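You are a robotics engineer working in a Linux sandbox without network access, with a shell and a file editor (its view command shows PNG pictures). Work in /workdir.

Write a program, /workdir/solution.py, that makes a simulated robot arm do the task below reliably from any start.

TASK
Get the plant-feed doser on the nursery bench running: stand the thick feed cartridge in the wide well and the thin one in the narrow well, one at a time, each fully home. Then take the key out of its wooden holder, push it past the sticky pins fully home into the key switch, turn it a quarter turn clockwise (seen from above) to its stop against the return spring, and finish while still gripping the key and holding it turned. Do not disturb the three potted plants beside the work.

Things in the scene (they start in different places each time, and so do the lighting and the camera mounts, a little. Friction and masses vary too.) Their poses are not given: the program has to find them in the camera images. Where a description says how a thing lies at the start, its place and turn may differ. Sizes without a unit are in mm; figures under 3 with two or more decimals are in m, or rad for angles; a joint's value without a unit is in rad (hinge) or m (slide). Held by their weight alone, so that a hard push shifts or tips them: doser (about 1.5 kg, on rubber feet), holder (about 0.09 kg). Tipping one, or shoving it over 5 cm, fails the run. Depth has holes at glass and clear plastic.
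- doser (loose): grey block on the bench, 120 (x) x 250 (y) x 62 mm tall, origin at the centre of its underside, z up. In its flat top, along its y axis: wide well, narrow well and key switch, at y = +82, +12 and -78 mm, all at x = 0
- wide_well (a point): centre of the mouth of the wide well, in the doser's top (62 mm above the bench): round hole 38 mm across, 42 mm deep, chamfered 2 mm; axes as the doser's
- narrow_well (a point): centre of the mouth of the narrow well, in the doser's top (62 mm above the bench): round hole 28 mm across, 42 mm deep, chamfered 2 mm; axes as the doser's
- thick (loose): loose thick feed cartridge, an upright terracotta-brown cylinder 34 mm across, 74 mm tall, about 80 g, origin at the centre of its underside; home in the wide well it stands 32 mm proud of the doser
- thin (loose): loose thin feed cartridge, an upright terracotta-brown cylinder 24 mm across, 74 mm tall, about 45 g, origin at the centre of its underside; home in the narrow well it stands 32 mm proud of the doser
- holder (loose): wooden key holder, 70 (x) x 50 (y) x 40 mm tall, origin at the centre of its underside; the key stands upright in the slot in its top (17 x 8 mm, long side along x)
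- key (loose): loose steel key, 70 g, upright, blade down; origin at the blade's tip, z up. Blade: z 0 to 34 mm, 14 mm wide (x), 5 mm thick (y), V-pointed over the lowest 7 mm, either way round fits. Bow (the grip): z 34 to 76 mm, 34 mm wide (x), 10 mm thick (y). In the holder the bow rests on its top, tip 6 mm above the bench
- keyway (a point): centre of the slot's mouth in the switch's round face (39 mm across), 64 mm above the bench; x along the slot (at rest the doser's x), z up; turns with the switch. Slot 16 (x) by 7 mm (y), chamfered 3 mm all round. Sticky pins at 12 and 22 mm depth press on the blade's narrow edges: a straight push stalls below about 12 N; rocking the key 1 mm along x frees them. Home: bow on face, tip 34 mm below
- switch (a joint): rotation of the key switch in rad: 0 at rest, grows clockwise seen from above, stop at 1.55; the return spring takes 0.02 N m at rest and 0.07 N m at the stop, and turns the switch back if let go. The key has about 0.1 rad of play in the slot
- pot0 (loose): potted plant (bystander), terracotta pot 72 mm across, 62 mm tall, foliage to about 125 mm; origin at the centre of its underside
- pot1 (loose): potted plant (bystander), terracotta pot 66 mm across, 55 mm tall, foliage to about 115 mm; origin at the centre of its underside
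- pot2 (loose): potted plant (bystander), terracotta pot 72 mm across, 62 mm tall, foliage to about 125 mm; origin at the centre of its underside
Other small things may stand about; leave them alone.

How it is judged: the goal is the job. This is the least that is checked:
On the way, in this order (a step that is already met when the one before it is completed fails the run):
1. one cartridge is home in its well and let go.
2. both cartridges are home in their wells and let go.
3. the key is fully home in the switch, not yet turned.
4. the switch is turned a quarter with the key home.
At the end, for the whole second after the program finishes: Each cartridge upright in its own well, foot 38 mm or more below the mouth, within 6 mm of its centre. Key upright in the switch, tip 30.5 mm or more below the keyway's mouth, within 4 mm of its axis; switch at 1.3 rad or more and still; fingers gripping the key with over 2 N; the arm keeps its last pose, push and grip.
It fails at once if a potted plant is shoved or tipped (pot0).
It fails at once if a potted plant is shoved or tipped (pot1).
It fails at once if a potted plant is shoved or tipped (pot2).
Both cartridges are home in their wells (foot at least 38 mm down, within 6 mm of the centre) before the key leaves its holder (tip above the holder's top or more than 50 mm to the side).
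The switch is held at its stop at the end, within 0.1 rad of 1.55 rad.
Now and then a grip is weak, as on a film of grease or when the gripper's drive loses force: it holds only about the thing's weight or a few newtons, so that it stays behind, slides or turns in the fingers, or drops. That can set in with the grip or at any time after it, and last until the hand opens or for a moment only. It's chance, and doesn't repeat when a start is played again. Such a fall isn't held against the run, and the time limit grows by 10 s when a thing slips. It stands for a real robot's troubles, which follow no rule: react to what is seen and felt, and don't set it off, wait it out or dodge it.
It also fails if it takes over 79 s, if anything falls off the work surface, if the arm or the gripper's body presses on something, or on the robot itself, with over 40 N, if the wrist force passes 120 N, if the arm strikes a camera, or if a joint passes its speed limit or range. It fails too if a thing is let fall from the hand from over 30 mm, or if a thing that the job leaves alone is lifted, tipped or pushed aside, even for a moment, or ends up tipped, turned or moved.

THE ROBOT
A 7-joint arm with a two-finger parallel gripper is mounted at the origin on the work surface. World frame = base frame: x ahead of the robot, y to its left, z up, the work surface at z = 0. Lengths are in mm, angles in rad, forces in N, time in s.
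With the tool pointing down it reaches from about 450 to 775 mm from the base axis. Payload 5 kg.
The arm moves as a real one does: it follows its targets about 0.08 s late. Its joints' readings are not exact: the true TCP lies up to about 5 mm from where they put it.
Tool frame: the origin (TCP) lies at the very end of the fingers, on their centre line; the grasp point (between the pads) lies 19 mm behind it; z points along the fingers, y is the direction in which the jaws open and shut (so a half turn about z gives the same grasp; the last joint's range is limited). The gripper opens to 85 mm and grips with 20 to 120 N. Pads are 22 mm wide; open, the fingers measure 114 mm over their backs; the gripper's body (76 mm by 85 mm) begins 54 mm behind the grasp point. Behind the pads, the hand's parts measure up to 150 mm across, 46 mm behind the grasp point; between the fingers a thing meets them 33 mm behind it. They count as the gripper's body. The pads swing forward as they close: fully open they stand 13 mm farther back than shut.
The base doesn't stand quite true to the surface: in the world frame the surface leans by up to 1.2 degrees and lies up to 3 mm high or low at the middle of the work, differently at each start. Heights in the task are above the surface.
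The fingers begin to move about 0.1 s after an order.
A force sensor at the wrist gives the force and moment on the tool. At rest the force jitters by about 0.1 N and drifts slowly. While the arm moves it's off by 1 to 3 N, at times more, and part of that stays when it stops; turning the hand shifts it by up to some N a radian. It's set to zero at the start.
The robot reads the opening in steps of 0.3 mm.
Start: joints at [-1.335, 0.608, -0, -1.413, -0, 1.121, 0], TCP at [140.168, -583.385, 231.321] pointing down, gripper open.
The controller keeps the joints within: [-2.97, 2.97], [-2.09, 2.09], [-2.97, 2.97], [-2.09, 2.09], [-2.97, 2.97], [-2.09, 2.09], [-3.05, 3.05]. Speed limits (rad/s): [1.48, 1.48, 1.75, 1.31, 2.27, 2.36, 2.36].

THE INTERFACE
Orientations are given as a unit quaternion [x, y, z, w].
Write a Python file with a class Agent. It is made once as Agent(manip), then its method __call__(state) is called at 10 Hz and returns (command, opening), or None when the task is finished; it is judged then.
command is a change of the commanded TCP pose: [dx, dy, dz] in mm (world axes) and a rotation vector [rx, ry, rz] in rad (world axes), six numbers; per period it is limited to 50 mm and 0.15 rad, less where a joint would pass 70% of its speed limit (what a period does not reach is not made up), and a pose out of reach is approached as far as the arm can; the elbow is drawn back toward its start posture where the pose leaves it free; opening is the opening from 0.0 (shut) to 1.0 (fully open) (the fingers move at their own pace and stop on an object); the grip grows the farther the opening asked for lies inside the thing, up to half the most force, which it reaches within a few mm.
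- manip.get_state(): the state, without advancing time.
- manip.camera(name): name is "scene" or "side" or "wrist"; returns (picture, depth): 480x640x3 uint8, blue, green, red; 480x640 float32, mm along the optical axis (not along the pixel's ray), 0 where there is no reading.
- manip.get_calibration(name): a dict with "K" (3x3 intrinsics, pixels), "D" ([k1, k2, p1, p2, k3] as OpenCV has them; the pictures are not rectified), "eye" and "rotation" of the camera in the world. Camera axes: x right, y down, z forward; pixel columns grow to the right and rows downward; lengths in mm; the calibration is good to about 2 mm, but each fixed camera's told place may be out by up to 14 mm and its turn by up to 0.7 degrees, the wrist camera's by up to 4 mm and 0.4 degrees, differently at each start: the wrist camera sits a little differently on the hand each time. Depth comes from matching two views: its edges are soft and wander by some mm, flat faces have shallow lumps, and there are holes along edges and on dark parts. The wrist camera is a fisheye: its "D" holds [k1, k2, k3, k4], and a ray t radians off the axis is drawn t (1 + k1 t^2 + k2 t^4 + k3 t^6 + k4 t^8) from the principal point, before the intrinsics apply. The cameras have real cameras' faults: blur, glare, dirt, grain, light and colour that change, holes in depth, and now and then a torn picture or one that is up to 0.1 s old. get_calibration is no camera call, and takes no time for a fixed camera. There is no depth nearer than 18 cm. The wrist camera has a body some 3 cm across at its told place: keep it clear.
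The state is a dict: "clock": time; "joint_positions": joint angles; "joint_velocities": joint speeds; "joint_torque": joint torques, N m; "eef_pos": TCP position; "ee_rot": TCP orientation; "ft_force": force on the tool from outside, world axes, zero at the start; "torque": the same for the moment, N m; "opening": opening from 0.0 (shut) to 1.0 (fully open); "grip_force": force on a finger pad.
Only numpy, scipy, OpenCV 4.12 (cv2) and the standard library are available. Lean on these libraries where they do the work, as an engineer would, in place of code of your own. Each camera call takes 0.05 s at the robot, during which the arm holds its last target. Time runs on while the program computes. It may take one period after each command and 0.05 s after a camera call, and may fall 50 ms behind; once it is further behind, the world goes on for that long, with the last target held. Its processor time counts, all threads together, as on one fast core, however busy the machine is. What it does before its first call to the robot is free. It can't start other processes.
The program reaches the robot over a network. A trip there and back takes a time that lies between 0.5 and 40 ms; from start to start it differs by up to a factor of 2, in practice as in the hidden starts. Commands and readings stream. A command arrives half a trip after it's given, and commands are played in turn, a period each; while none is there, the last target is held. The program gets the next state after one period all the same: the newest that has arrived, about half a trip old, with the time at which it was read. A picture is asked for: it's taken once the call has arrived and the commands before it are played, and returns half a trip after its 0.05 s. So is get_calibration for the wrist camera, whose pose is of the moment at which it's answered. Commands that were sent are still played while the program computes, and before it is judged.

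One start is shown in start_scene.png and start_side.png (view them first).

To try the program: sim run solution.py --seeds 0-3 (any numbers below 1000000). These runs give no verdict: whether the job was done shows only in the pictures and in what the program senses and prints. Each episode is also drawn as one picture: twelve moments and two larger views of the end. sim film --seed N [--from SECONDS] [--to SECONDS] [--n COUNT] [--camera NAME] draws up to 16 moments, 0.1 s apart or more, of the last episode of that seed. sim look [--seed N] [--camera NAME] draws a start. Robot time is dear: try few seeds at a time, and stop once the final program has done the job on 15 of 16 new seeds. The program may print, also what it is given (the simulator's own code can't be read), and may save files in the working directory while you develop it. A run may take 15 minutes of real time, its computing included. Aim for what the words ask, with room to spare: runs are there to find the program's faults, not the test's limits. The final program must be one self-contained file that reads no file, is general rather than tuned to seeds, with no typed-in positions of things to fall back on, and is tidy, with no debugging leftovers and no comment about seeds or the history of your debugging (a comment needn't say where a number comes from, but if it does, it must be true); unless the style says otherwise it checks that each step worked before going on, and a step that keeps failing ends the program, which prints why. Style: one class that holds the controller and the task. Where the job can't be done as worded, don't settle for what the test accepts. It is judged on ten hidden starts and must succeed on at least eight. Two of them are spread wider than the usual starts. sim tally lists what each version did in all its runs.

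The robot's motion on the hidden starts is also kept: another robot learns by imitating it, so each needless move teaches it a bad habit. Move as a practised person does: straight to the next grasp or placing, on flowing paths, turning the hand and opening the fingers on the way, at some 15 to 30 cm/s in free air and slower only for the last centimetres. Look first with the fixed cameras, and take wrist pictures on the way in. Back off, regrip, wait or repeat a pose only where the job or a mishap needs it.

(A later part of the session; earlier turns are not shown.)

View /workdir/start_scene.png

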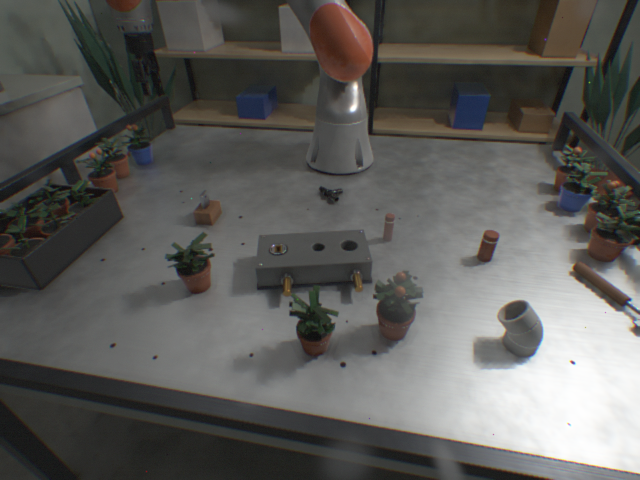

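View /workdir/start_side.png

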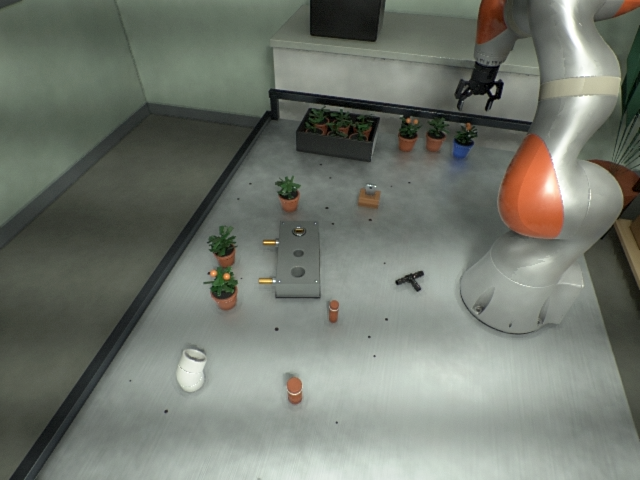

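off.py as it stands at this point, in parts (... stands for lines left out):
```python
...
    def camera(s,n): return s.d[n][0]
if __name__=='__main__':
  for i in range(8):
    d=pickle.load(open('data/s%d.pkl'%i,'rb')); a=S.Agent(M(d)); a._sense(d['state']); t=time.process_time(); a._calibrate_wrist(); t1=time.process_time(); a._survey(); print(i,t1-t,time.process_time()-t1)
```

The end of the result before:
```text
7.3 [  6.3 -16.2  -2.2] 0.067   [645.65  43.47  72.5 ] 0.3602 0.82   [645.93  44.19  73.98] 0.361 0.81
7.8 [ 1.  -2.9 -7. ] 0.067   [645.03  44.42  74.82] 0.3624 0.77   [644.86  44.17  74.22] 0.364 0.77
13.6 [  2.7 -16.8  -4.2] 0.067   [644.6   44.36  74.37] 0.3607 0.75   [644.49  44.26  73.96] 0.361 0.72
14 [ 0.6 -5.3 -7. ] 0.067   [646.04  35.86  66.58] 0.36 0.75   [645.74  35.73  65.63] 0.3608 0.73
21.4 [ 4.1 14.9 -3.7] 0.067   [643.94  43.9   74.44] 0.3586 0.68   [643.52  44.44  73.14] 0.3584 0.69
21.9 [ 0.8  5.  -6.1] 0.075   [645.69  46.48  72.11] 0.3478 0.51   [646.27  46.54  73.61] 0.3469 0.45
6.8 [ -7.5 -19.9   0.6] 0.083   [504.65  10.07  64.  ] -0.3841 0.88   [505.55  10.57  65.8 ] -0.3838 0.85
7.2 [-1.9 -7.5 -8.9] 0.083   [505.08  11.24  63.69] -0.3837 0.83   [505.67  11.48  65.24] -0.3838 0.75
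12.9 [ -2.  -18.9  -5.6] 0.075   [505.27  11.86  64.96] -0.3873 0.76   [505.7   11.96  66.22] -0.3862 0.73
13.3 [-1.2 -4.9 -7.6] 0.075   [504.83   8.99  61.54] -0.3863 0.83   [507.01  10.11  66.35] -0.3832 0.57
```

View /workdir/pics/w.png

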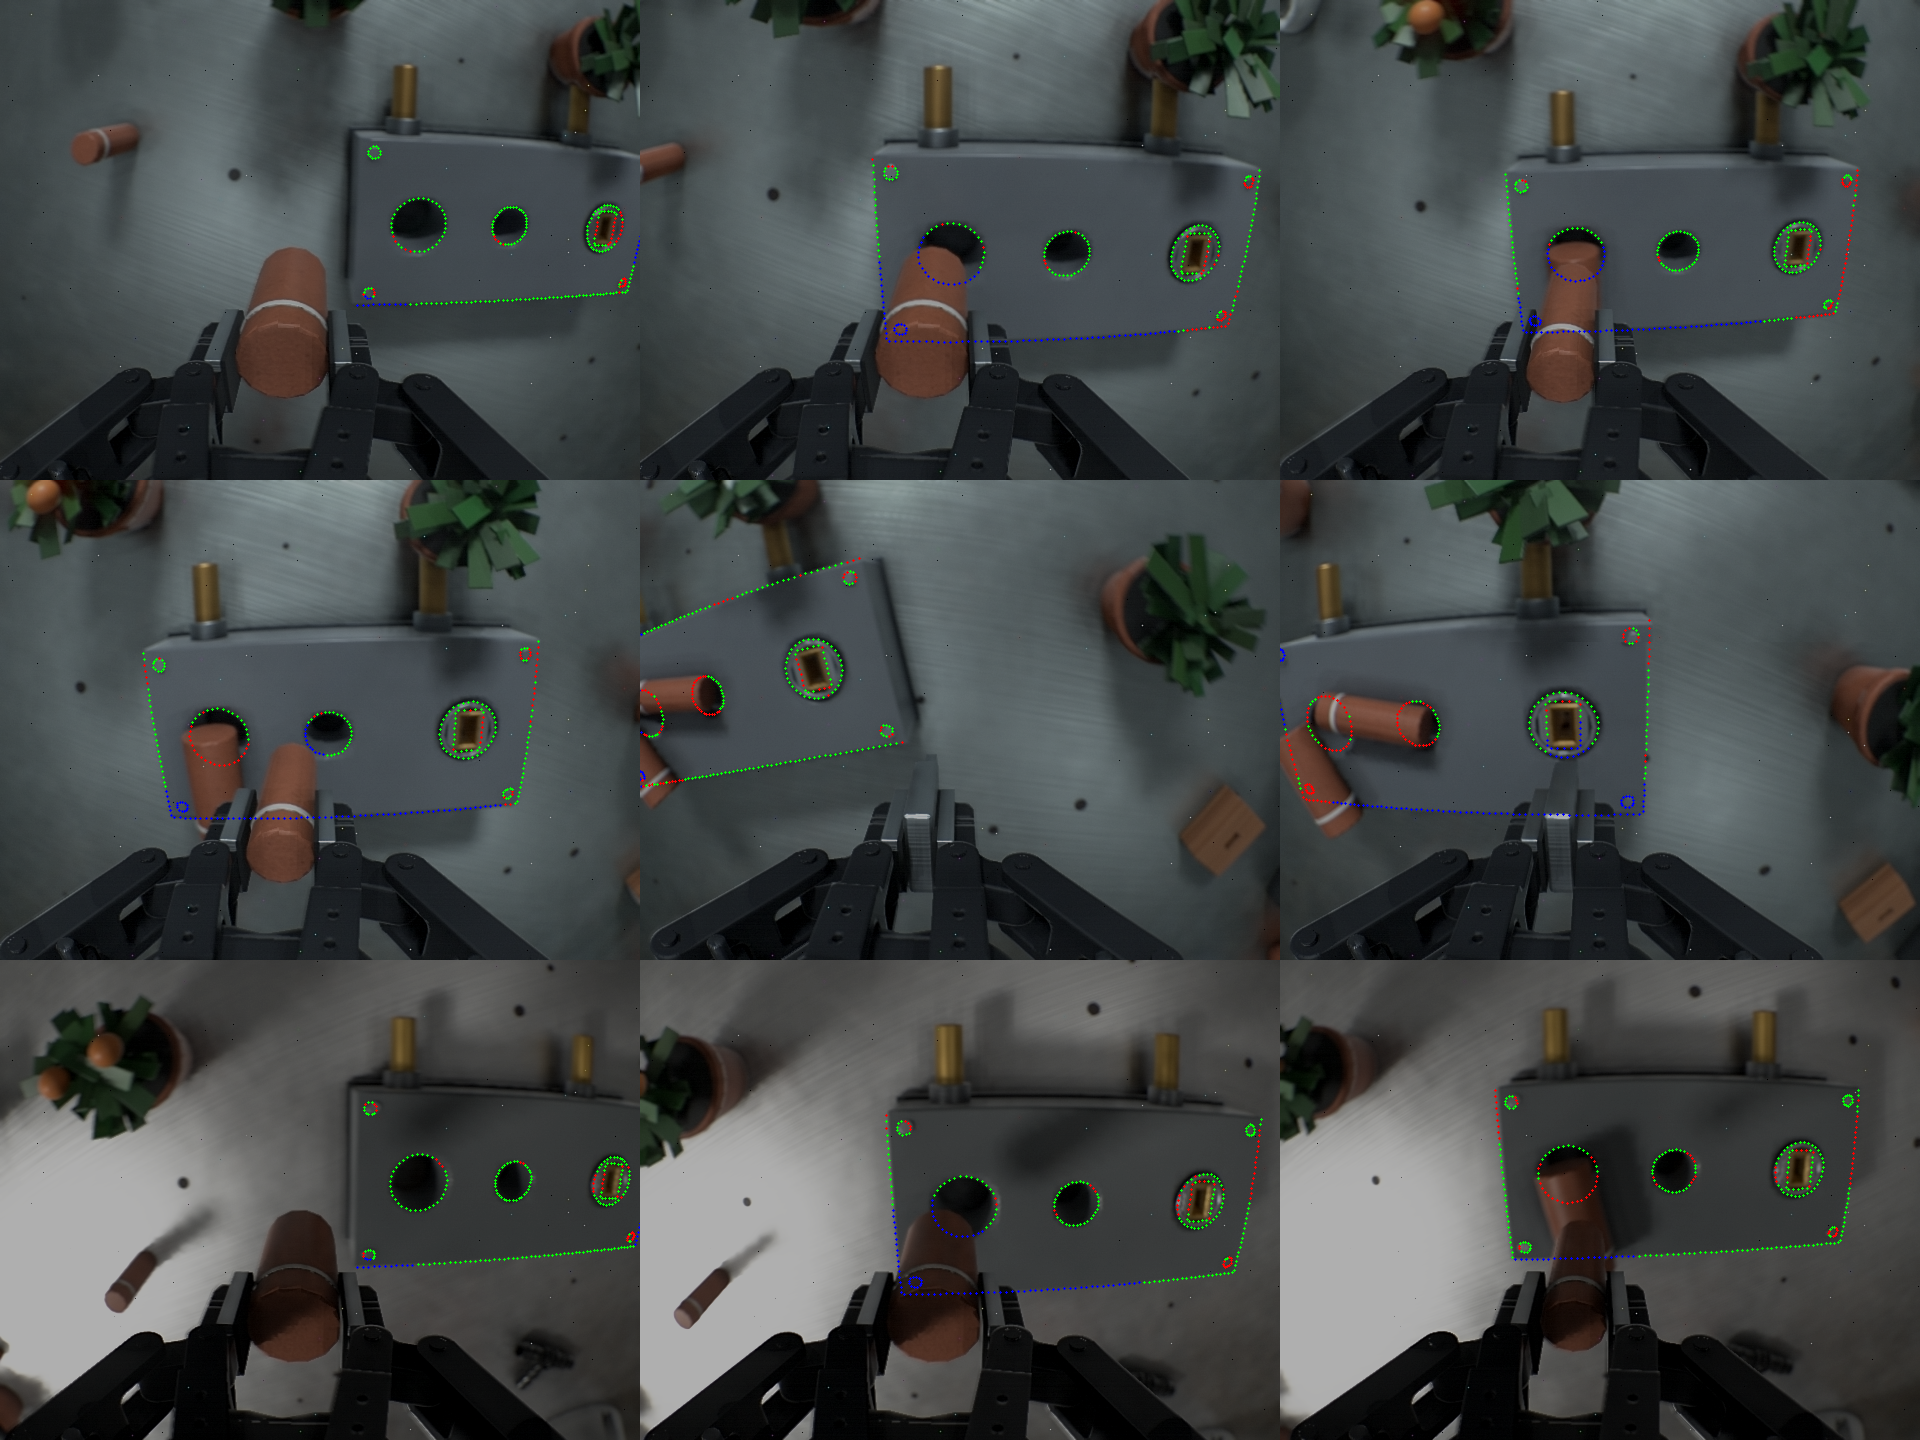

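```bash
cd /workdir; python3 - <<'E'
s=open('solution.py').read()
def between(a,b,new):
    global s
    i=s.index(a); j=s.index(b,i) if b else len(s); s=s[:i]+new+s[j:]
def rep(a,b):
    global s
    assert a in s,a
    s=s.replace(a,b)
between("    def _run(self):","    # ------------------------------------------------------------------ the controller",'''    def _run(self):
        self._calibrate_wrist()
        self._survey()
        while not self.key.home:
            thing = next(thing for thing in (*self.cartridges, self.key) if not thing.home)
            try:
                yield from self._work_key() if thing is self.key else self._load(thing)
            except RuntimeError as mishap:
                self._say(mishap)
                self.speed = 0.0
                thing.mishaps += 1
                if thing.mishaps > 4:
                    raise RuntimeError(f"the {thing.name} keeps failing") from mishap
        self._say("done: both cartridges are home and the key is held at the stop")

    def _load(self, cartridge):
        if not self.held:
            yield from self._pick_cartridge(cartridge)
        yield from self._place_cartridge(cartridge)

    def _pick_cartridge(self, cartridge):
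        cartridge.seen = False
        self._forget(cartridge.pos, 32)
        rot = self._down(self._roomiest_yaw(cartridge.pos, CARTRIDGE_GRIP, 54.0))
        yield from self._travel(lambda: (cartridge.pos + CARTRIDGE_GRIP * UP, rot), drop=55, guard=32,
                                see=lambda view: self._see_cartridge(view, cartridge),
                                width=lambda: cartridge.diameter + 20)
        yield from self._grip(cartridge, cartridge.diameter, cartridge.diameter / 2, CARTRIDGE_GRIP)

    def _place_cartridge(self, cartridge):
        well = [0, WELL_Y[cartridge.diameter], 0]
        yield from self._bring_over(well)
        depth = lambda: self._on_doser(well)[2] - self._tip(self.tcp)[2]
        ordered = lambda: self._on_doser(well)[2] - self._tip(self.pos)[2]
        tare, blocked = self.force, 0
        while ordered() < WELL_DEPTH + 2 and self.pos[2] > self.doser.pos[2] + 3:
            self._check_held()
            push = (self.force - tare)[2]
            if push > 3 and depth() > WELL_DEPTH - 4:
                break
            blocked += push > 8
            if blocked > 5:
                raise RuntimeError(f"the {cartridge.name} is blocked {depth():.0f} mm into its well")
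            speed = 15 if depth() < 3 else np.clip(5 * (WELL_DEPTH - 1 - ordered()), 6, 80)
            yield self._press(tare, speed if push < 3 else np.clip(8 - push, -5, 4))
        self._say(f"well depth {depth():.1f} push {push:.1f}")
        yield from self._release(cartridge.diameter + 14)
        cartridge.pos = self._on_doser(well) - WELL_DEPTH * UP
        cartridge.home, self.unchecked = True, cartridge
        self._remember(cartridge.pos, cartridge.diameter / 2, self.doser.pos[2] - self.bench_z + 32)

    def _work_key(self):
        if self.key.in_switch:
            yield from self._regrip_key()
        else:
            if not self.held:
                yield from self._pick_key()
            yield from self._bring_over(KEYWAY)
        yield from self._push_key()
        yield from self._turn_key()
        self.key.home = True

    def _pick_key(self):
        self.holder.seen = False
        yaw = self._nearest_half_turn(self.holder.yaw, self._doser_facing())
        grip = (KEY_IN_HOLDER + KEY_GRIP - HOLDER[2]) * UP
        goal = lambda: (self.holder.pos + grip, self._down(self._nearest_half_turn(self.holder.yaw, yaw)))
        yield from self._travel(goal, drop=55, guard=38, see=self._see_holder, width=lambda: 30)
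        yield from self._grip(self.key, BOW[1], BOW[0] / 2, KEY_GRIP)

    def _bring_over(self, hole):
        """Carry what is held until its lower end is upright just above a hole in the doser."""
        yaw = self._doser_facing()

        def goal():
            rot = self._down(self._nearest_half_turn(self.doser.yaw, yaw)) * self.held.tilt.inv()
            return self._on_doser(hole) + 4 * UP - rot.apply(self.held.tip), rot

        def see(view):
            self._see_held(view)
            return self._see_doser(view)

        yield from self._travel(goal, drop=28, guard=6, see=see, end_speed=15,
                                lift=40 if self.held.thing is self.key else 15)

    def _push_key(self):
        """Push the key past the pins until its bow bears on the switch."""
        face = self._on_doser(KEYWAY)[2]
        along = self.rot.apply([1, 0, 0])
        tare, stalled = self.force, 0
        while True:
            self._check_held()
            push = (self.force - tare)[2]
            depth = face - self._tip(self.tcp)[2]
            self.key.in_switch |= depth > FIRST_PIN
            if self.key.in_switch:
                self.key.depth = depth if self.held.gauged else FIRST_PIN
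                if self.state["grip_force"] < FIRM_GRIP:
                    raise RuntimeError("the grip on the key is too weak to push it")
                if self.tcp[2] - face < 4.5:
                    self.key.depth = FIRST_PIN
                    raise RuntimeError("the key has slid up in the fingers")
            if push > SEATING_FORCE and (depth > BLADE - 3 if self.held.gauged else stalled > 4):
                break
            stalled += push > SEATING_FORCE
            if stalled > 8:
                raise RuntimeError(f"the key is stuck {depth:.0f} mm into the switch")
            near = not self.held.gauged or face - self._tip(self.pos)[2] > BLADE - 2.5
            speed = (6 if near else 16) if push < 12 else np.clip(0.4 * (SEATING_FORCE + 5 - push), -5, 5)
            rock = (1, -1, -1, 1)[(stalled - 1) % 4] * along if push > SEATING_FORCE else 0
            yield self._press(tare, speed, rock)
        self._say(f"the key is home {depth:.1f} {push:.1f}")
        self.key.depth, self.key.tare = BLADE, tare

    def _turn_key(self):
        """Turn clockwise, bearing down lightly, until the stop is felt."""
        tare, twist, turned, step = self.key.tare, self.torque[2], 0.0, 0.0
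        while self.torque[2] - twist < STOP_TORQUE or turned < STOP - 0.1:
            if self.state["grip_force"] < FIRM_GRIP:
                raise RuntimeError("the grip on the key is too weak to turn it")
            if turned > STOP + 0.4 or self.torque[2] - twist > 4 * STOP_TORQUE:
                raise RuntimeError("the switch does not turn to its stop")
            step = min(step + 0.04, np.clip(0.35 * (STOP + 0.1 - turned), 0.025, 0.115))
            turned += step
            push = (self.force - tare)[2]
            yield self._press(tare, np.clip(0.12 * (6 - push), -3, 0.5), turn=-step)
        for _ in range(3):
            yield self._command(self.pos)
        if self.state["grip_force"] < FIRM_GRIP or self.torque[2] - twist < 0.7 * STOP_TORQUE:
            raise RuntimeError("the key is not held firmly at the stop")
        self._say(f"turned {turned:.2f} {self.torque[2] - twist:.2f}")

    def _regrip_key(self):
        """Let the switch come back to rest, and take a fresh hold of the key that stands in it."""
        yaw = self._doser_facing()
        rest = self._down(yaw)
        if (rest * self.rot.inv()).magnitude() > 0.05:
            yield from self._travel(lambda at=self.pos: (at, rest), lift=0)
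        yield from self._release(BOW[1] + 6)
        spot = np.r_[self.pos[:2], self._on_doser(KEYWAY)[2] + KEY_GRIP - min(self.key.depth, BLADE) + 1]
        yield from self._travel(lambda: (spot, rest), lift=0)
        yield from self._grip(self.key, BOW[1], BOW[0] / 2, KEY_GRIP)
        self.held.gauged = False

    def _grip(self, thing, width, half_length, tip):
        """Close on a thing whose lower end lies tip beyond the fingertips."""
        self.width, self.held = 0.0, None
        for count in range(15):
            before = self.gap
            yield self._command(self.pos)
            if count > 1 and self.gap < width + 3 and abs(self.gap - before) < 0.7:
                break
        self._say(f"gripped {self.gap:.1f} {self.state['grip_force']:.0f}")
        if abs(self.gap - width) > 4:
            yield from self._release(width + 20)
            raise RuntimeError(f"the fingers did not close on the {thing.name}")
        self.held = Record(thing=thing, width=width, half_length=half_length, gauged=True,
                           tip=np.array([0.0, 0.0, tip]), tilt=Rotation.identity())

    def _release(self, width):
        self.width, self.held = width, None
        start = self.gap
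        for _ in range(10):
            yield self._command(self.pos)
            if self.gap > min(start + 3, width - 1):
                return

    def _check_held(self):
        if self.held and self.gap < self.held.width - 4:
            thing, self.held = self.held.thing, None
            raise RuntimeError(f"the {thing.name} has slipped out of the fingers")

    def _tip(self, tcp):
        return tcp + self.rot.apply(self.held.tip)

    def _doser_facing(self):
        """The turn of the hand that is square to the doser and leaves room for the quarter turn."""
        return self._nearest_half_turn(self.doser.yaw, np.arctan2(self.doser.pos[1], self.doser.pos[0]) + 0.5)

    @staticmethod
    def _nearest_half_turn(yaw, wanted):
        return yaw + np.pi * np.round((wanted - yaw) / np.pi)

''')
between("    def _close(self):","    def _plan(",'''    def _press(self, tare, speed, sideways=0.0, turn=0.0):
        """One period of moving down while giving way to sideways forces."""
        force = (self.force - tare) * [1, 1, 0]
        size = np.linalg.norm(force)
        give = force / max(size, 1e-9) * np.clip(0.06 * (size - 1.2), 0, 0.6)
        return self._command(self.pos + give + sideways - speed * PERIOD * UP,
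                             Rotation.from_rotvec(turn * UP) * self.rot)

''')
rep("        start, end = self.pos + lift * UP, goal + drop * UP\n","        start, end = self.pos + lift * UP, goal + drop * UP\n        span = np.linalg.norm((end - start)[:2])\n        if span < 30:\n            start[2] = max(self.pos[2], min(start[2], end[2]))\n")
rep('''        span = np.linalg.norm((end - start)[:2])
        apex = max(start[2], end[2] + min(0.4 * span, 90), *((floor - base)[away] / arch[away]))
''','''        apex = np.max((floor - base)[away] / arch[away], initial=max(start[2], end[2] + min(0.25 * span, 60)))
''')
between("    def _travel(","    def _roomiest_yaw(",'''    def _travel(self, goal, drop=0, guard=0, see=None, width=None, lift=32, end_speed=0.0):
        """Move to the pose goal(), which may change on the way.

        see() is given wrist pictures on the way in. The last stretch, of length guard, is entered
        only once it has reported that two sightings agree.
        """
        end, end_rot = goal()
        points, across = self._plan(end, lift, drop)
        start_rot, turn = self.rot, (end_rot * self.rot.inv()).as_rotvec()
        steps = np.c_[np.diff(points, axis=0), np.diff(across) * np.linalg.norm(turn) * MM_PER_RAD]
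        marks = np.r_[0, np.cumsum(np.linalg.norm(steps, axis=1) + 1e-9)]
        gate = marks[-1] - guard
        sure, looks = see is None, 0
        done, shift = 0.0, np.zeros(6)

        def pose(mark):
            pos = np.array([np.interp(mark, marks, column) for column in points.T])
            rot = Rotation.from_rotvec(np.interp(mark, marks, across) * turn) * start_rot
            return pos + shift[:3], Rotation.from_rotvec(shift[3:]) * rot

        while True:
            self._check_held()
            if self.unchecked and done > 85:
                self._check_seated(self._look("wrist"))
            elif not sure and done > marks[-1] - drop - (-4 if looks else 100):
                if looks > 6:
                    raise RuntimeError("the wrist camera does not find the goal")
                sure = see(self._look("wrist")) and looks > 0
                looks += 1
            if width and (done > lift or width() > self.width):
                self.width = width()
            pos, rot = goal()
            error = np.r_[pos - end, (rot * end_rot.inv()).as_rotvec()] - shift
            size = np.linalg.norm(error * np.repeat([1, MM_PER_RAD], 3))
            if sure and done >= marks[-1] and size < 0.01:
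                self.speed = 0.0
                return
            shift += error * min(1.0, np.clip(0.6 * size, 2, 14) / max(size, 1e-9))
            left = marks[-1] - done
            advance = PERIOD * min(CRUISE, self.speed + ACCELERATION * PERIOD, (end_speed or 30) + 3.2 * left)
            if size > 3 or not sure:
                advance = min(advance, max(gate - done, 0) / (1.5 + size / 10))
            effort = self._joint_effort(self._twist(*pose(done + advance)))
            advance *= min(1.0, 0.58 / max(effort, 1e-9))
            self.speed = advance / PERIOD
            done += advance
            yield self._command(*pose(done))

''')
rep("-(self.doser.yaw + turn)","-(self._doser_facing() + turn)")
rep("return self.doser.yaw + max(","return self._doser_facing() + max(")
rep("view = Record(lens=lens)","view = Record(lens=lens, depth=depth)")
rep("        return Record(K=K, D=D,","        return Record(K=K, D=D, fisheye=name == \"wrist\",")
between("    @staticmethod\n    def _project(","    def _pixels(",'''    @staticmethod
    def _project(lens, points):
        """Pixels of points given in a camera's frame."""
        rays = (points / np.maximum(points[..., 2:], 1)).reshape(-1, 1, 3)
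        if lens.fisheye:
            pixels = cv2.fisheye.distortPoints(rays[..., :2].copy(), lens.K, lens.D)
        else:
            pixels = cv2.projectPoints(rays, np.zeros(3), np.zeros(3), lens.K, lens.D)[0]
        return pixels.reshape(points.shape[:-1] + (2,))

''')
rep("            view.points[:, :2] += (centre - box.pos)[:2]\n","            offset = (centre - box.pos) * [1, 1, 0]\n            view.points, view.eye = view.points + offset, view.eye + offset\n            view.plane[2] -= view.plane @ offset\n")
rep("self.cartridges = [Record(pos=np.r_[spot, self.bench_z], diameter=34, seen=False) for spot in spots]",
    "self.cartridges = [Record(name='cartridge', pos=np.r_[spot, self.bench_z], diameter=34, seen=False, home=False, mishaps=0) for spot in spots]\n        self.key = Record(name='key', in_switch=False, home=False, mishaps=0)")
rep("HOLDER[2]], yaw=0.0, seen=False)","HOLDER[2]], yaw=self._holder_yaw(views, spot), seen=False)")
between("        self.skyline = cv2.dilate","    def _match_top(",'''
    def _holder_yaw(self, views, spot):
        """The turn of the holder, from where its colour shows both at its top and at its foot."""
        x, y = np.mgrid[-64:65:2, -64:65:2]
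        footprints = []
        for view in views:
            foot = np.dstack([x + spot[0], y + spot[1], np.full(x.shape, view.plane @ [*spot, 1])])
            pixels = (self._pixels(view, foot + height * UP).astype(np.float32) for height in (0, HOLDER[2]))
            footprints.append(np.clip(np.minimum(*(cv2.remap(view.channels, where, None, cv2.INTER_LINEAR) @ RED
                                                   for where in pixels)), 0, 0.3).astype(np.float32))
        score = lambda yaw: sum(cv2.matchTemplate(footprint, self._box_kernel(HOLDER, yaw, 2.0, 25),
                                                  cv2.TM_CCOEFF_NORMED).max() for footprint in footprints)
        return max(np.arange(-1.6, 1.5, 0.08), key=score)

    def _forget(self, spot, radius):
        self.obstacles = self.obstacles[np.linalg.norm(self.obstacles[:, :2] - spot[:2], axis=1) > radius]

    def _remember(self, spot, radius, height):
        self.obstacles = np.vstack([self.obstacles, self._circle(radius, (*spot[:2], height))])

    @staticmethod
    def _box_kernel(size, yaw, cell, half):
        """A filter that is 1 within a rectangle and -1 in a band around it."""
        x, y = np.mgrid[-half:half + 1, -half:half + 1] * cell
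        beyond = np.maximum(np.abs(x * np.cos(yaw) + y * np.sin(yaw)) - size[0] / 2,
                            np.abs(y * np.cos(yaw) - x * np.sin(yaw)) - size[1] / 2)
        return (np.clip(-beyond / 3, -1, 1) * (beyond < 16)).astype(np.float32)

''')
rep("        x, y = np.mgrid[-half:half + 1, -half:half + 1] * CELL\n","")
between("            beyond = np.maximum(np.abs(x * np.cos(yaw) + y * np.sin(yaw)) - size[0] / 2,\n                                np.abs(y","            scores = cv2.match","            kernel = self._box_kernel(size, yaw, CELL, half)\n")
rep("        floor = self.bench_z + hang + 20 + self.skyline[self._cells(flat)]\n","""        skyline = cv2.dilate(self._map(self.obstacles, self.obstacles[:, 2], np.maximum),
                             cv2.getStructuringElement(cv2.MORPH_ELLIPSE, (23, 23)))
        floor = self.bench_z + hang + 20 + skyline[self._cells(flat)]
""")
rep("        self.held = None\n        self.width","        self.held = None\n        self.unchecked = None  # a cartridge that has been let go but not yet looked at\n        self.width")
rep("BLADE, KEY_HEIGHT, KEY_IN_HOLDER = 34.0, 76.0, 6.0\nSTOP = 1.55\n","BLADE, KEY_HEIGHT, KEY_IN_HOLDER = 34.0, 76.0, 6.0\nBOW = (34.0, 10.0)\nFIRST_PIN = 14.0  # depth of the key's point when the first pins bear on its flanks\nSTOP = 1.55\nFIRM_GRIP, SEATING_FORCE, STOP_TORQUE = 35.0, 20.0, 0.14\n")
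between("    def _unhidden(","    def _fit_upright(",'''    def _unhidden(self, view):
        """The channels of a wrist picture, blanked where the hand or a moved thing is seen."""
        bodies = [np.vstack([self._rectangle((24, self.gap + 20), (0, 0, 1)),
                             self._rectangle((50, 160), (0, 0, -55)), self._rectangle((4, 200), (-60, 0, -55))])]
        if self.held:
            size = (2 * self.held.half_length + 2, self.held.width + 4)
            short = BLADE - 12 if self.held.thing is self.key else 0
            bodies.append(np.vstack([self._rectangle(size, self.held.tip - short * UP), self._rectangle(size)]))
        bodies = [view.tcp + view.hand.apply(body) for body in bodies]
        bodies += [self._cylinder(thing.diameter + 8, WELL_DEPTH, CARTRIDGE_HEIGHT) + thing.pos
                   for thing in self.cartridges if thing.home]
        mask = np.zeros(view.channels.shape[:2], np.uint8)
        for body in bodies:
            cv2.fillConvexPoly(mask, cv2.convexHull(self._pixels(view, body).astype(np.int32)), 1)
        return np.where(mask[..., None], np.float32(np.nan), view.channels)

    def _cylinder(self, diameter, low, high):
        return np.vstack([self._circle(diameter / 2, height * UP) for height in (low, high)])

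''')
between("    def _see_doser(",None,'''    @staticmethod
    def _note(thing, pos, yaw=0.0):
        """Take over a sighting, and tell whether it agrees with the one before."""
        agrees = thing.seen and np.abs(pos - thing.pos).max() < 2.5
        thing.pos, thing.yaw, thing.seen = pos, yaw, True
        return agrees

    def _see_doser(self, view):
        doser = self.doser
        eye = Rotation.from_rotvec(-doser.yaw * UP).apply(view.eye - doser.pos)
        top = self._rectangle(DOSER)
        # A top edge is unmistakable only where the side below it is out of sight.
        parts = [(self._segments([a, b], closed=False), (*GREY, 1)) for a, b in zip(top, np.roll(top, -1, axis=0))
                 if (eye - (a + b) / 2) @ (a + b) < -10 * np.linalg.norm(a + b)]
        shapes = [(self._circle(19.5, KEYWAY), -GREY), (self._rectangle((28, 19), KEYWAY), -YELLOW)]
        shapes += [(self._circle(d / 2 + 2.5, (0, y, -1.5)), GREY) for d, y in WELL_Y.items()]
        shapes += [(self._circle(4.1, screw)[::3], -GREY) for screw in self._rectangle((100, 230), UP)]
        parts += [(self._segments(corners), (*mix, 0)) for corners, mix in shapes]
        outline = np.concatenate([pieces for pieces, _ in parts])
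        contrast = np.repeat([mix for _, mix in parts], [len(pieces) for pieces, _ in parts], axis=0)
        match = self._match_top(view, DOSER, doser.yaw + np.linspace(-0.12, 0.12, 7), doser.pos)
        pos, yaw, quality = max(
            (self._fit_upright(view, outline, contrast, np.r_[guess.pos[:2], match.pos[2]], guess.yaw,
                               (5, 5, 1, 0.03), (12, 7, 4, 4))
             for guess in ([match, doser] if doser.seen else [match])), key=lambda fit: fit[2])
        self._say(f"doser {match.pos.round(1)} {match.score:.2f} -> {pos.round(2)} {yaw:.4f} q {quality:.2f}")
        return quality > 0.5 and self._note(doser, np.r_[pos[:2], match.pos[2]], yaw)

    def _see_holder(self, view):
        holder = self.holder
        corners = np.vstack([self._rectangle(HOLDER), self._rectangle(HOLDER, -HOLDER[2] * UP)])
        match = self._match_top(view, HOLDER, np.arange(-1.6, 1.5, 0.1), holder.pos)
        fits = []
        for guess in (match, holder):
            pos = np.r_[guess.pos[:2], match.pos[2]]
            outline = self._silhouette(corners, self._pixels(
                view, Rotation.from_rotvec(guess.yaw * UP).apply(corners) + pos))
            fits.append(self._fit_upright(view, outline, (*-RED, 0), pos, guess.yaw, (4, 4, 0.5, 0.1), (12, 6, 4)))
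        pos, yaw, quality = max(fits, key=lambda fit: fit[2])
        self._say(f"holder {match.pos.round(1)} {match.score:.2f} {holder.yaw:.2f} -> {pos.round(2)} {yaw:.4f} q {quality:.2f}")
        return quality > 0.6 and self._note(holder, np.r_[pos[:2], match.pos[2]], yaw)

    def _see_cartridge(self, view, cartridge):
        top = view.points[(np.abs(view.heights - CARTRIDGE_HEIGHT) < 4) & (view.colours @ RED > 0.12)]
        distance = np.linalg.norm(top[:, :2] - cartridge.pos[:2], axis=1)
        if np.sum(distance < 45) < 30:
            return False
        centre = top[np.argsort(distance)[:30]].mean(axis=0)
        for radius in (30, 24, 24):
            centre = top[np.linalg.norm(top - centre, axis=1) < radius].mean(axis=0)
        foot = np.r_[centre[:2], view.plane @ [*centre[:2], 1]]
        fits = []
        for diameter in WELL_Y:
            corners = np.vstack([self._cylinder(diameter - 3, 0, CARTRIDGE_HEIGHT),
                                 self._cylinder(diameter, 1.5, CARTRIDGE_HEIGHT - 1.5)])
            outline = self._silhouette(corners, self._pixels(view, corners + foot))
            pos, _, quality = self._fit_upright(view, outline, (*-RED, 0), foot, 0, (3, 3, 0.1, 1e-3), (7, 5, 4))
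            fits.append((quality, diameter, pos, view.drawn))
        quality, diameter, pos, view.drawn = max(fits, key=lambda fit: fit[0])
        self._say(f"cartridge {foot.round(1)} top {centre[2]-foot[2]:.1f} -> {pos.round(2)} {diameter} q {fits[0][0]:.2f} {fits[1][0]:.2f}")
        if quality < 0.5:
            return False
        cartridge.diameter = diameter
        return self._note(cartridge, pos)

    def _see_held(self, view):
        """Measure where the lower end of the held thing is, from the depth of its near flank."""
        held, lens = self.held, view.lens
        window = np.s_[150:380, 220:380]
        points = lens.rot.apply((lens.rays[window] * view.depth[window][..., None]).reshape(-1, 3)) + lens.eye
        is_key = held.thing is self.key
        points = points[(np.abs(points[:, 1]) < (2.5 if is_key else 0.3 * held.width)) & (np.abs(points[:, 0]) < 45)
                        & (points[:, 2] > 0) & (points[:, 2] < min(85, view.tcp[2] - self.doser.pos[2] - 8))]
        if len(points) < 10:
            self._say("held: nothing")
            return
        x, y, z = points.T
        if is_key:
            self._say(f"held key n {len(x)} x {np.percentile(x,[10,50,90]).round(1)} z {np.percentile(z,[10,50,90]).round(1)}")
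            return
        axis = x - np.sqrt(held.half_length ** 2 - y ** 2)
        close = z < np.percentile(z, 70)
        for _ in range(3):
            line = np.polyfit(z[close], axis[close], 1)
            close = np.abs(np.polyval(line, z) - axis) < 0.8
        end = np.percentile(z[close], 98)
        self._say(f"held n {len(x)} {close.sum()} x {np.median(axis[close]):.2f} slope {line[0]:.3f} end {end:.1f}")
        held.tip[0] = np.median(axis[close])

    def _check_seated(self, view):
        """Check that the cartridge just let go stands in its well."""
        cartridge, self.unchecked = self.unchecked, None
        over = np.linalg.norm(view.points[:, :2] - cartridge.pos[:2], axis=1) < cartridge.diameter / 2 - 4
        self._say(f"seated n {over.sum()} h {np.percentile(view.heights[over],[10,50,90]).round(1) if over.any() else None}")
''')
open('solution.py','w').write(s)
E
OMP_NUM_THREADS=1 python3 off.py | grep -v -e cart -e doser -e mount; python3 - <<'E'
import sys; sys.path.insert(0,'/workdir')
import os; os.chdir('/workdir')
from off import *
import io,contextlib
for i in range(8):
    d=pickle.load(open('data/s%d.pkl'%i,'rb')); a=S.Agent(M(d)); a._sense(d['state'])
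    with contextlib.redirect_stdout(io.StringIO()): a._calibrate_wrist(); a._survey()
    print(i,round(a.holder.yaw,2))
E
./go.sh 0-2
```

```text
[  0.0 s] holder [ 514. -302.] 4993 hi 144 rest 1599 hi 198
0 0.04706780499999996 0.352882917
[  0.0 s] holder [ 574. -390.] 5617 hi 80 rest 2439 hi 206
1 0.04534248299999999 0.363806109
[  0.0 s] holder [ 434. -234.] 5562 hi 34 rest 1765 hi 442
2 0.040338677000000045 0.36560123999999994
[  0.0 s] holder [ 382. -378.] 5549 hi 279 rest 2149 hi 360
3 0.048079546000000084 0.34818094199999994
[  0.0 s] holder [ 434. -274.] 5495 hi 57 rest 1312 hi 234
4 0.04017246699999988 0.3434250859999999
[  0.0 s] holder [ 378. -238.] 5714 hi 220 rest 1853 hi 341
5 0.044465191000000015 0.3358402979999999
[  0.0 s] holder [ 654. -174.] 5677 hi 337 rest 1837 hi 220
6 0.04405529099999983 0.3380243000000003
[  0.0 s] holder [ 526. -370.] 5276 hi 0 rest 1915 hi 307
7 0.043494920000000103 0.3530062279999999
0 0.4
1 0.0
2 -0.56
3 -0.96
4 0.0
5 -0.56
6 -0.08
7 0.0
seed 0: stopped at 21.68 s: the program stopped with an error, or used up its computing time (21.68 s, 0.42 s of it while the program computed)
  peaks (forces smoothed over 0.04 s; joint_speed as a share of its limit): {'wrist_N': 21.19, 'joint_speed': 0.44}
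  printed:
    Traceback (most recent call last):
      File "/workdir/dev.py", line 818, in __call__
        for p,v in s.views: p['drawn']=getattr(v,'drawn',None); s.rec.put('pics',p)
                                                                ~~~~~~~~~^^^^^^^^^^
      File "/workdir/dev.py", line 802, in put
        def put(s,k,v): _pk.dump((k,v),s.f); s.f.flush()
                        ~~~~~~~~^^^^^^^^^^^
    OSError: [Errno 27] File too large
    log r_1216.88_164.95
    [  0.0 s] mount [ 1.47  -0.871  1.042 -0.002  0.     0.003] 1.00
    [  0.0 s] cart [586. 266.] 1834 hi 1313
    [  0.0 s] cart [538. 330.] 1928 hi 898
    [  0.0 s] holder [ 514. -302.] 4911 hi 134 rest 1282 hi 33
    [  0.0 s] doser [502.  14.  42.] [502.  14.  77.] -0.41 -0.41 0.67 0.71 dip [45.2 61.5]
    [  4.3 s] cartridge [596.9 255.9   4.5] top 73.6 -> [595.66 257.13   4.51] 34 q 0.86 0.07
    [  4.7 s] cartridge [597.7 257.1   2.4] top 73.5 -> [596.08 257.33   2.44] 34 q 0.77 0.44
    [  5.7 s] gripped 32.1 59
    [  6.5 s] held n 845 743 x -0.96 slope 0.033 end 44.4
    [  6.5 s] doser [506.   14.   66.1] 0.67 -> [504.73  10.04  64.44] -0.3843 q 0.87
    [  7.0 s] held n 817 695 x -1.19 slope 0.022 end 43.2
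    [  7.0 s] doser [506.   10.   65.6] 0.66 -> [505.34  11.71  64.25] -0.3829 q 0.86
    [  9.3 s] well depth 42.6 push 11.9
    [ 10.0 s] seated n 542 h [93.3 94.1 94.8]
    [ 10.6 s] cartridge [544.2 340.3   3. ] top 73.3 -> [543.41 341.39   3.02] 24 q 0.00 1.00
    [ 11.0 s] cartridge [545.  329.1   2.6] top 73.3 -> [544.04 329.14   2.63] 24 q 0.21 0.76
    [ 11.2 s] cartridge [542.7 330.    3.9] top 73.2 -> [543.8  329.52   3.94] 24 q 0.10 0.73
    [ 12.3 s] gripped 21.9 59
    [ 13.5 s] held n 668 562 x -1.09 slope 0.014 end 44.0
    [ 13.5 s] doser [506.   14.   66.2] 0.74 -> [505.31  11.71  64.48] -0.3866 q 0.84
    [ 14.1 s] held n 703 580 x -1.48 slope 0.001 end 46.5
    [ 14.1 s] doser [506.   10.   66.4] 0.64 -> [505.23  11.62  65.02] -0.3847 q 0.90
    [ 16.4 s] well depth 42.1 push 5.5
    [ 17.1 s] seated n 122 h [93.1 93.8 94.6]
    [ 18.0 s] holder [ 514.  -314.    44.2] 0.65 0.48 -> [ 510.78 -315.35   44.27] 0.4657 q 0.42
    [ 18.5 s] holder [ 522.  -310.    39.2] 0.66 0.48 -> [ 515.08 -307.78   39.23] -1.0564 q 0.55
    [ 18.7 s] holder [ 518.  -306.    43.6] 0.67 0.48 -> [ 514.04 -303.68   43.61] -1.0575 q 0.57
    [ 18.9 s] holder [ 518.  -306.    43.8] 0.66 0.48 -> [ 514.1  -303.67   43.77] -1.0603 q 0.58
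    [ 19.1 s] holder [ 518.  -306.    43.8] 0.67 0.48 -> [ 514.1  -303.72   43.82] -1.0554 q 0.58
    [ 19.2 s] holder [ 518.  -306.    43.9] 0.66 0.48 -> [ 514.12 -303.7    43.89] -1.0560 q 0.58
    [ 19.4 s] holder [ 518.  -306.    43.9] 0.68 0.48 -> [ 514.13 -303.71   43.9 ] -1.0558 q 0.58
    [ 19.6 s] the wrist camera does not find the goal
    [ 19.6 s] holder [ 518.  -306.    43.9] 0.67 0.48 -> [ 514.05 -303.68   43.88] -1.0580 q 0.58
    [ 19.9 s] holder [ 518.  -306.    43.8] 0.66 0.48 -> [ 514.06 -303.68   43.81] -1.0600 q 0.57
    [ 20.1 s] holder [ 518.  -306.    43.8] 0.66 0.48 -> [ 514.17 -303.52   43.73] -1.0619 q 0.56
    [ 20.2 s] holder [ 518.  -306.    43.9] 0.66 0.48 -> [ 514.08 -303.65   43.89] -1.0601 q 0.57
    [ 20.4 s] holder [ 518.  -306.    43.9] 0.68 0.48 -> [ 514.09 -303.69   43.89] -1.0575 q 0.58
    [ 20.6 s] holder [ 518.  -306.    43.9] 0.66 0.48 -> [ 514.11 -303.66   43.91] -1.0563 q 0.58
    [ 20.8 s] holder [ 518.  -306.    43.9] 0.69 0.48 -> [ 514.05 -303.68   43.88] -1.0569 q 0.58
    [ 20.9 s] the wrist camera does not find the goal
    [ 20.9 s] holder [ 518.  -306.    43.9] 0.67 0.48 -> [ 514.1  -303.69   43.89] -1.0559 q 0.58
    [ 21.2 s] holder [ 518.  -306.    44.3] 0.68 0.48 -> [ 514.07 -303.67   44.27] -1.0589 q 0.57
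    [ 21.4 s] holder [ 518.  -306.    43.3] 0.67 0.48 -> [ 513.96 -303.67   43.24] -1.0579 q 0.56
    [ 21.6 s] holder [ 518.  -306.    43.7] 0.67 0.48 -> [ 514.1  -303.67   43.7 ] -1.0593 q 0.57
seed 1: stopped at 10.23 s: the program stopped with an error, or used up its computing time (10.23 s, 0.34 s of it while the program computed)
  peaks (forces smoothed over 0.04 s; joint_speed as a share of its limit): {'wrist_N': 5.45, 'joint_speed': 0.34}
  printed:
    Traceback (most recent call last):
      File "/workdir/dev.py", line 818, in __call__
        for p,v in s.views: p['drawn']=getattr(v,'drawn',None); s.rec.put('pics',p)
                                                                ~~~~~~~~~^^^^^^^^^^
      File "/workdir/dev.py", line 802, in put
        def put(s,k,v): _pk.dump((k,v),s.f); s.f.flush()
                        ~~~~~~~~^^^^^^^^^^^
    OSError: [Errno 27] File too large
    log r_1231.96_153.17
    [  0.0 s] mount [ 9.710e-01  2.746e+00  3.500e-01 -1.000e-03  0.000e+00  1.000e-03] 1.00
    [  0.0 s] cart [526. 346.] 3354 hi 1867
    [  0.0 s] cart [594. 358.] 2048 hi 869
    [  0.0 s] holder [ 574. -390.] 5533 hi 58 rest 2318 hi 284
    [  0.0 s] doser [638.  46.  65.] [650.  46.  64.] 0.36 0.36 0.69 0.72 dip [47.3 61.5]
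    [  4.7 s] cartridge [527.9 342.7  11.4] top 73.8 -> [526.04 343.38  11.42] 34 q 0.83 0.34
    [  5.0 s] cartridge [527.8 347.6   1.4] top 73.8 -> [526.26 347.09   1.38] 34 q 0.91 0.28
    [  5.2 s] cartridge [524.6 343.3  11.5] top 74.0 -> [528.42 344.7   11.45] 34 q 0.89 0.09
    [  6.0 s] the wrist camera does not find the goal
    [  6.4 s] cartridge [527.6 343.9  11.1] top 73.8 -> [526.73 343.6   11.08] 34 q 0.88 0.27
    [  6.6 s] cartridge [513.4 339.1  11.5] top 73.7 -> [520.3  342.39  11.54] 34 q 0.57 0.12
    [  7.4 s] the wrist camera does not find the goal
    [  7.8 s] cartridge [524.6 343.1  11.1] top 73.8 -> [526.49 343.63  11.09] 34 q 0.86 0.09
    [  8.8 s] the wrist camera does not find the goal
    [  9.2 s] cartridge [527.  343.8  11.1] top 73.8 -> [526.35 343.59  11.11] 34 q 0.92 0.29
    [ 10.2 s] the wrist camera does not find the goal
seed 2: stopped at 22.02 s: the program stopped with an error, or used up its computing time (22.02 s, 0.36 s of it while the program computed)
  peaks (forces smoothed over 0.04 s; joint_speed as a share of its limit): {'wrist_N': 20.05, 'joint_speed': 0.52}
  printed:
    Traceback (most recent call last):
      File "/workdir/dev.py", line 818, in __call__
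        for p,v in s.views: p['drawn']=getattr(v,'drawn',None); s.rec.put('pics',p)
                                                                ~~~~~~~~~^^^^^^^^^^
      File "/workdir/dev.py", line 802, in put
        def put(s,k,v): _pk.dump((k,v),s.f); s.f.flush()
                        ~~~~~~~~^^^^^^^^^^^
    OSError: [Errno 27] File too large
    log r_1231.36_176.22
    [  0.0 s] mount [ 2.396e+00 -2.840e-01 -7.380e-01  2.000e-03  0.000e+00 -2.000e-03] 1.00
    [  0.0 s] cart [590. 370.] 3097 hi 1614
    [  0.0 s] cart [454. 258.] 1778 hi 694
    [  0.0 s] holder [ 430. -230.] 5807 hi 46 rest 1745 hi 464
    [  0.0 s] doser [658.  78.  57.] [638.  74.  55.] -0.34 -0.34 0.66 0.74 dip [50.  61.7]
    [  4.7 s] cartridge [582.9 356.7   2.6] top 73.7 -> [581.39 357.54   2.56] 34 q 0.91 0.38
    [  5.1 s] cartridge [583.5 357.2   3.2] top 73.9 -> [582.07 357.8    3.16] 34 q 0.84 0.26
    [  6.1 s] gripped 32.1 59
    [  7.1 s] held n 663 542 x -0.85 slope 0.007 end 44.6
    [  7.1 s] doser [646.   70.   64.4] 0.72 -> [643.73  63.32  65.32] -0.3255 q 0.82
    [  7.6 s] held n 901 741 x -0.91 slope 0.016 end 44.1
    [  7.6 s] doser [646.   62.   64.7] 0.65 -> [643.27  64.42  65.58] -0.3230 q 0.88
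    [  9.8 s] well depth 41.2 push 13.6
    [ 10.4 s] seated n 597 h [93.7 94.4 95.2]
    [ 11.5 s] cartridge [449.2 245.2   2.1] top 74.0 -> [452.04 243.92   2.09] 24 q 0.33 0.69
    [ 12.6 s] the wrist camera does not find the goal
    [ 13.0 s] cartridge [4.518e+02 2.435e+02 4.000e-01] top 73.8 -> [4.5052e+02 2.4420e+02 4.5000e-01] 24 q 0.38 0.71
    [ 13.2 s] cartridge [442.  247.    1.3] top 73.9 -> [449.03 245.13   1.27] 24 q 0.41 0.50
    [ 14.2 s] gripped 22.2 58
    [ 15.2 s] held n 592 481 x 2.21 slope 0.019 end 43.6
    [ 15.2 s] doser [642.   66.   64.2] 0.71 -> [642.44  65.27  65.62] -0.3256 q 0.84
    [ 15.8 s] held n 658 514 x 1.81 slope 0.035 end 44.2
    [ 15.8 s] doser [646.   62.   64.6] 0.64 -> [643.36  64.    65.87] -0.3229 q 0.93
    [ 18.0 s] well depth 42.0 push 8.1
    [ 18.7 s] seated n 203 h [93.7 94.4 95.3]
    [ 19.7 s] holder [ 422.  -270.    39.9] 0.62 -0.56 -> [ 417.61 -270.47   39.94] 0.9319 q 0.32
    [ 20.2 s] holder [ 426.  -262.    40.1] 0.65 -0.56 -> [ 429.55 -230.8    40.07] -0.3851 q 0.21
    [ 20.4 s] holder [ 426.  -262.    39.6] 0.66 -0.56 -> [ 430.82 -231.28   39.58] -0.4916 q 0.18
    [ 20.5 s] holder [ 426. -262.   39.] 0.67 -0.56 -> [ 425.23 -260.37   38.98] 0.9526 q 0.17
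    [ 20.7 s] holder [ 426.  -262.    39.7] 0.67 -0.56 -> [ 431.51 -231.55   39.66] -0.5193 q 0.21
    [ 20.9 s] holder [ 426.  -262.    39.6] 0.68 -0.56 -> [ 429.32 -253.48   39.64] 0.9703 q 0.52
    [ 21.1 s] holder [ 426.  -262.    39.7] 0.68 -0.56 -> [ 424.18 -260.63   39.66] 0.9269 q 0.18
    [ 21.3 s] the wrist camera does not find the goal
    [ 21.3 s] holder [ 426.  -262.    39.6] 0.67 -0.56 -> [ 431.35 -231.63   39.64] -0.5016 q 0.19
    [ 21.6 s] holder [ 426.  -262.    39.5] 0.67 -0.56 -> [ 428.55 -253.64   39.51] 0.9719 q 0.49
    [ 21.7 s] holder [ 426.  -262.    39.4] 0.66 -0.56 -> [ 429.08 -253.34   39.37] 0.9708 q 0.45
    [ 21.9 s] holder [ 426.  -262.    39.6] 0.68 -0.56 -> [ 431.64 -231.81   39.6 ] -0.5474 q 0.23
seed 0 drawn, picture: /workdir/pics/film_16_0.png
seed 1 drawn, picture: /workdir/pics/film_16_1.png
seed 2 drawn, picture: /workdir/pics/film_16_2.png
3 run
```

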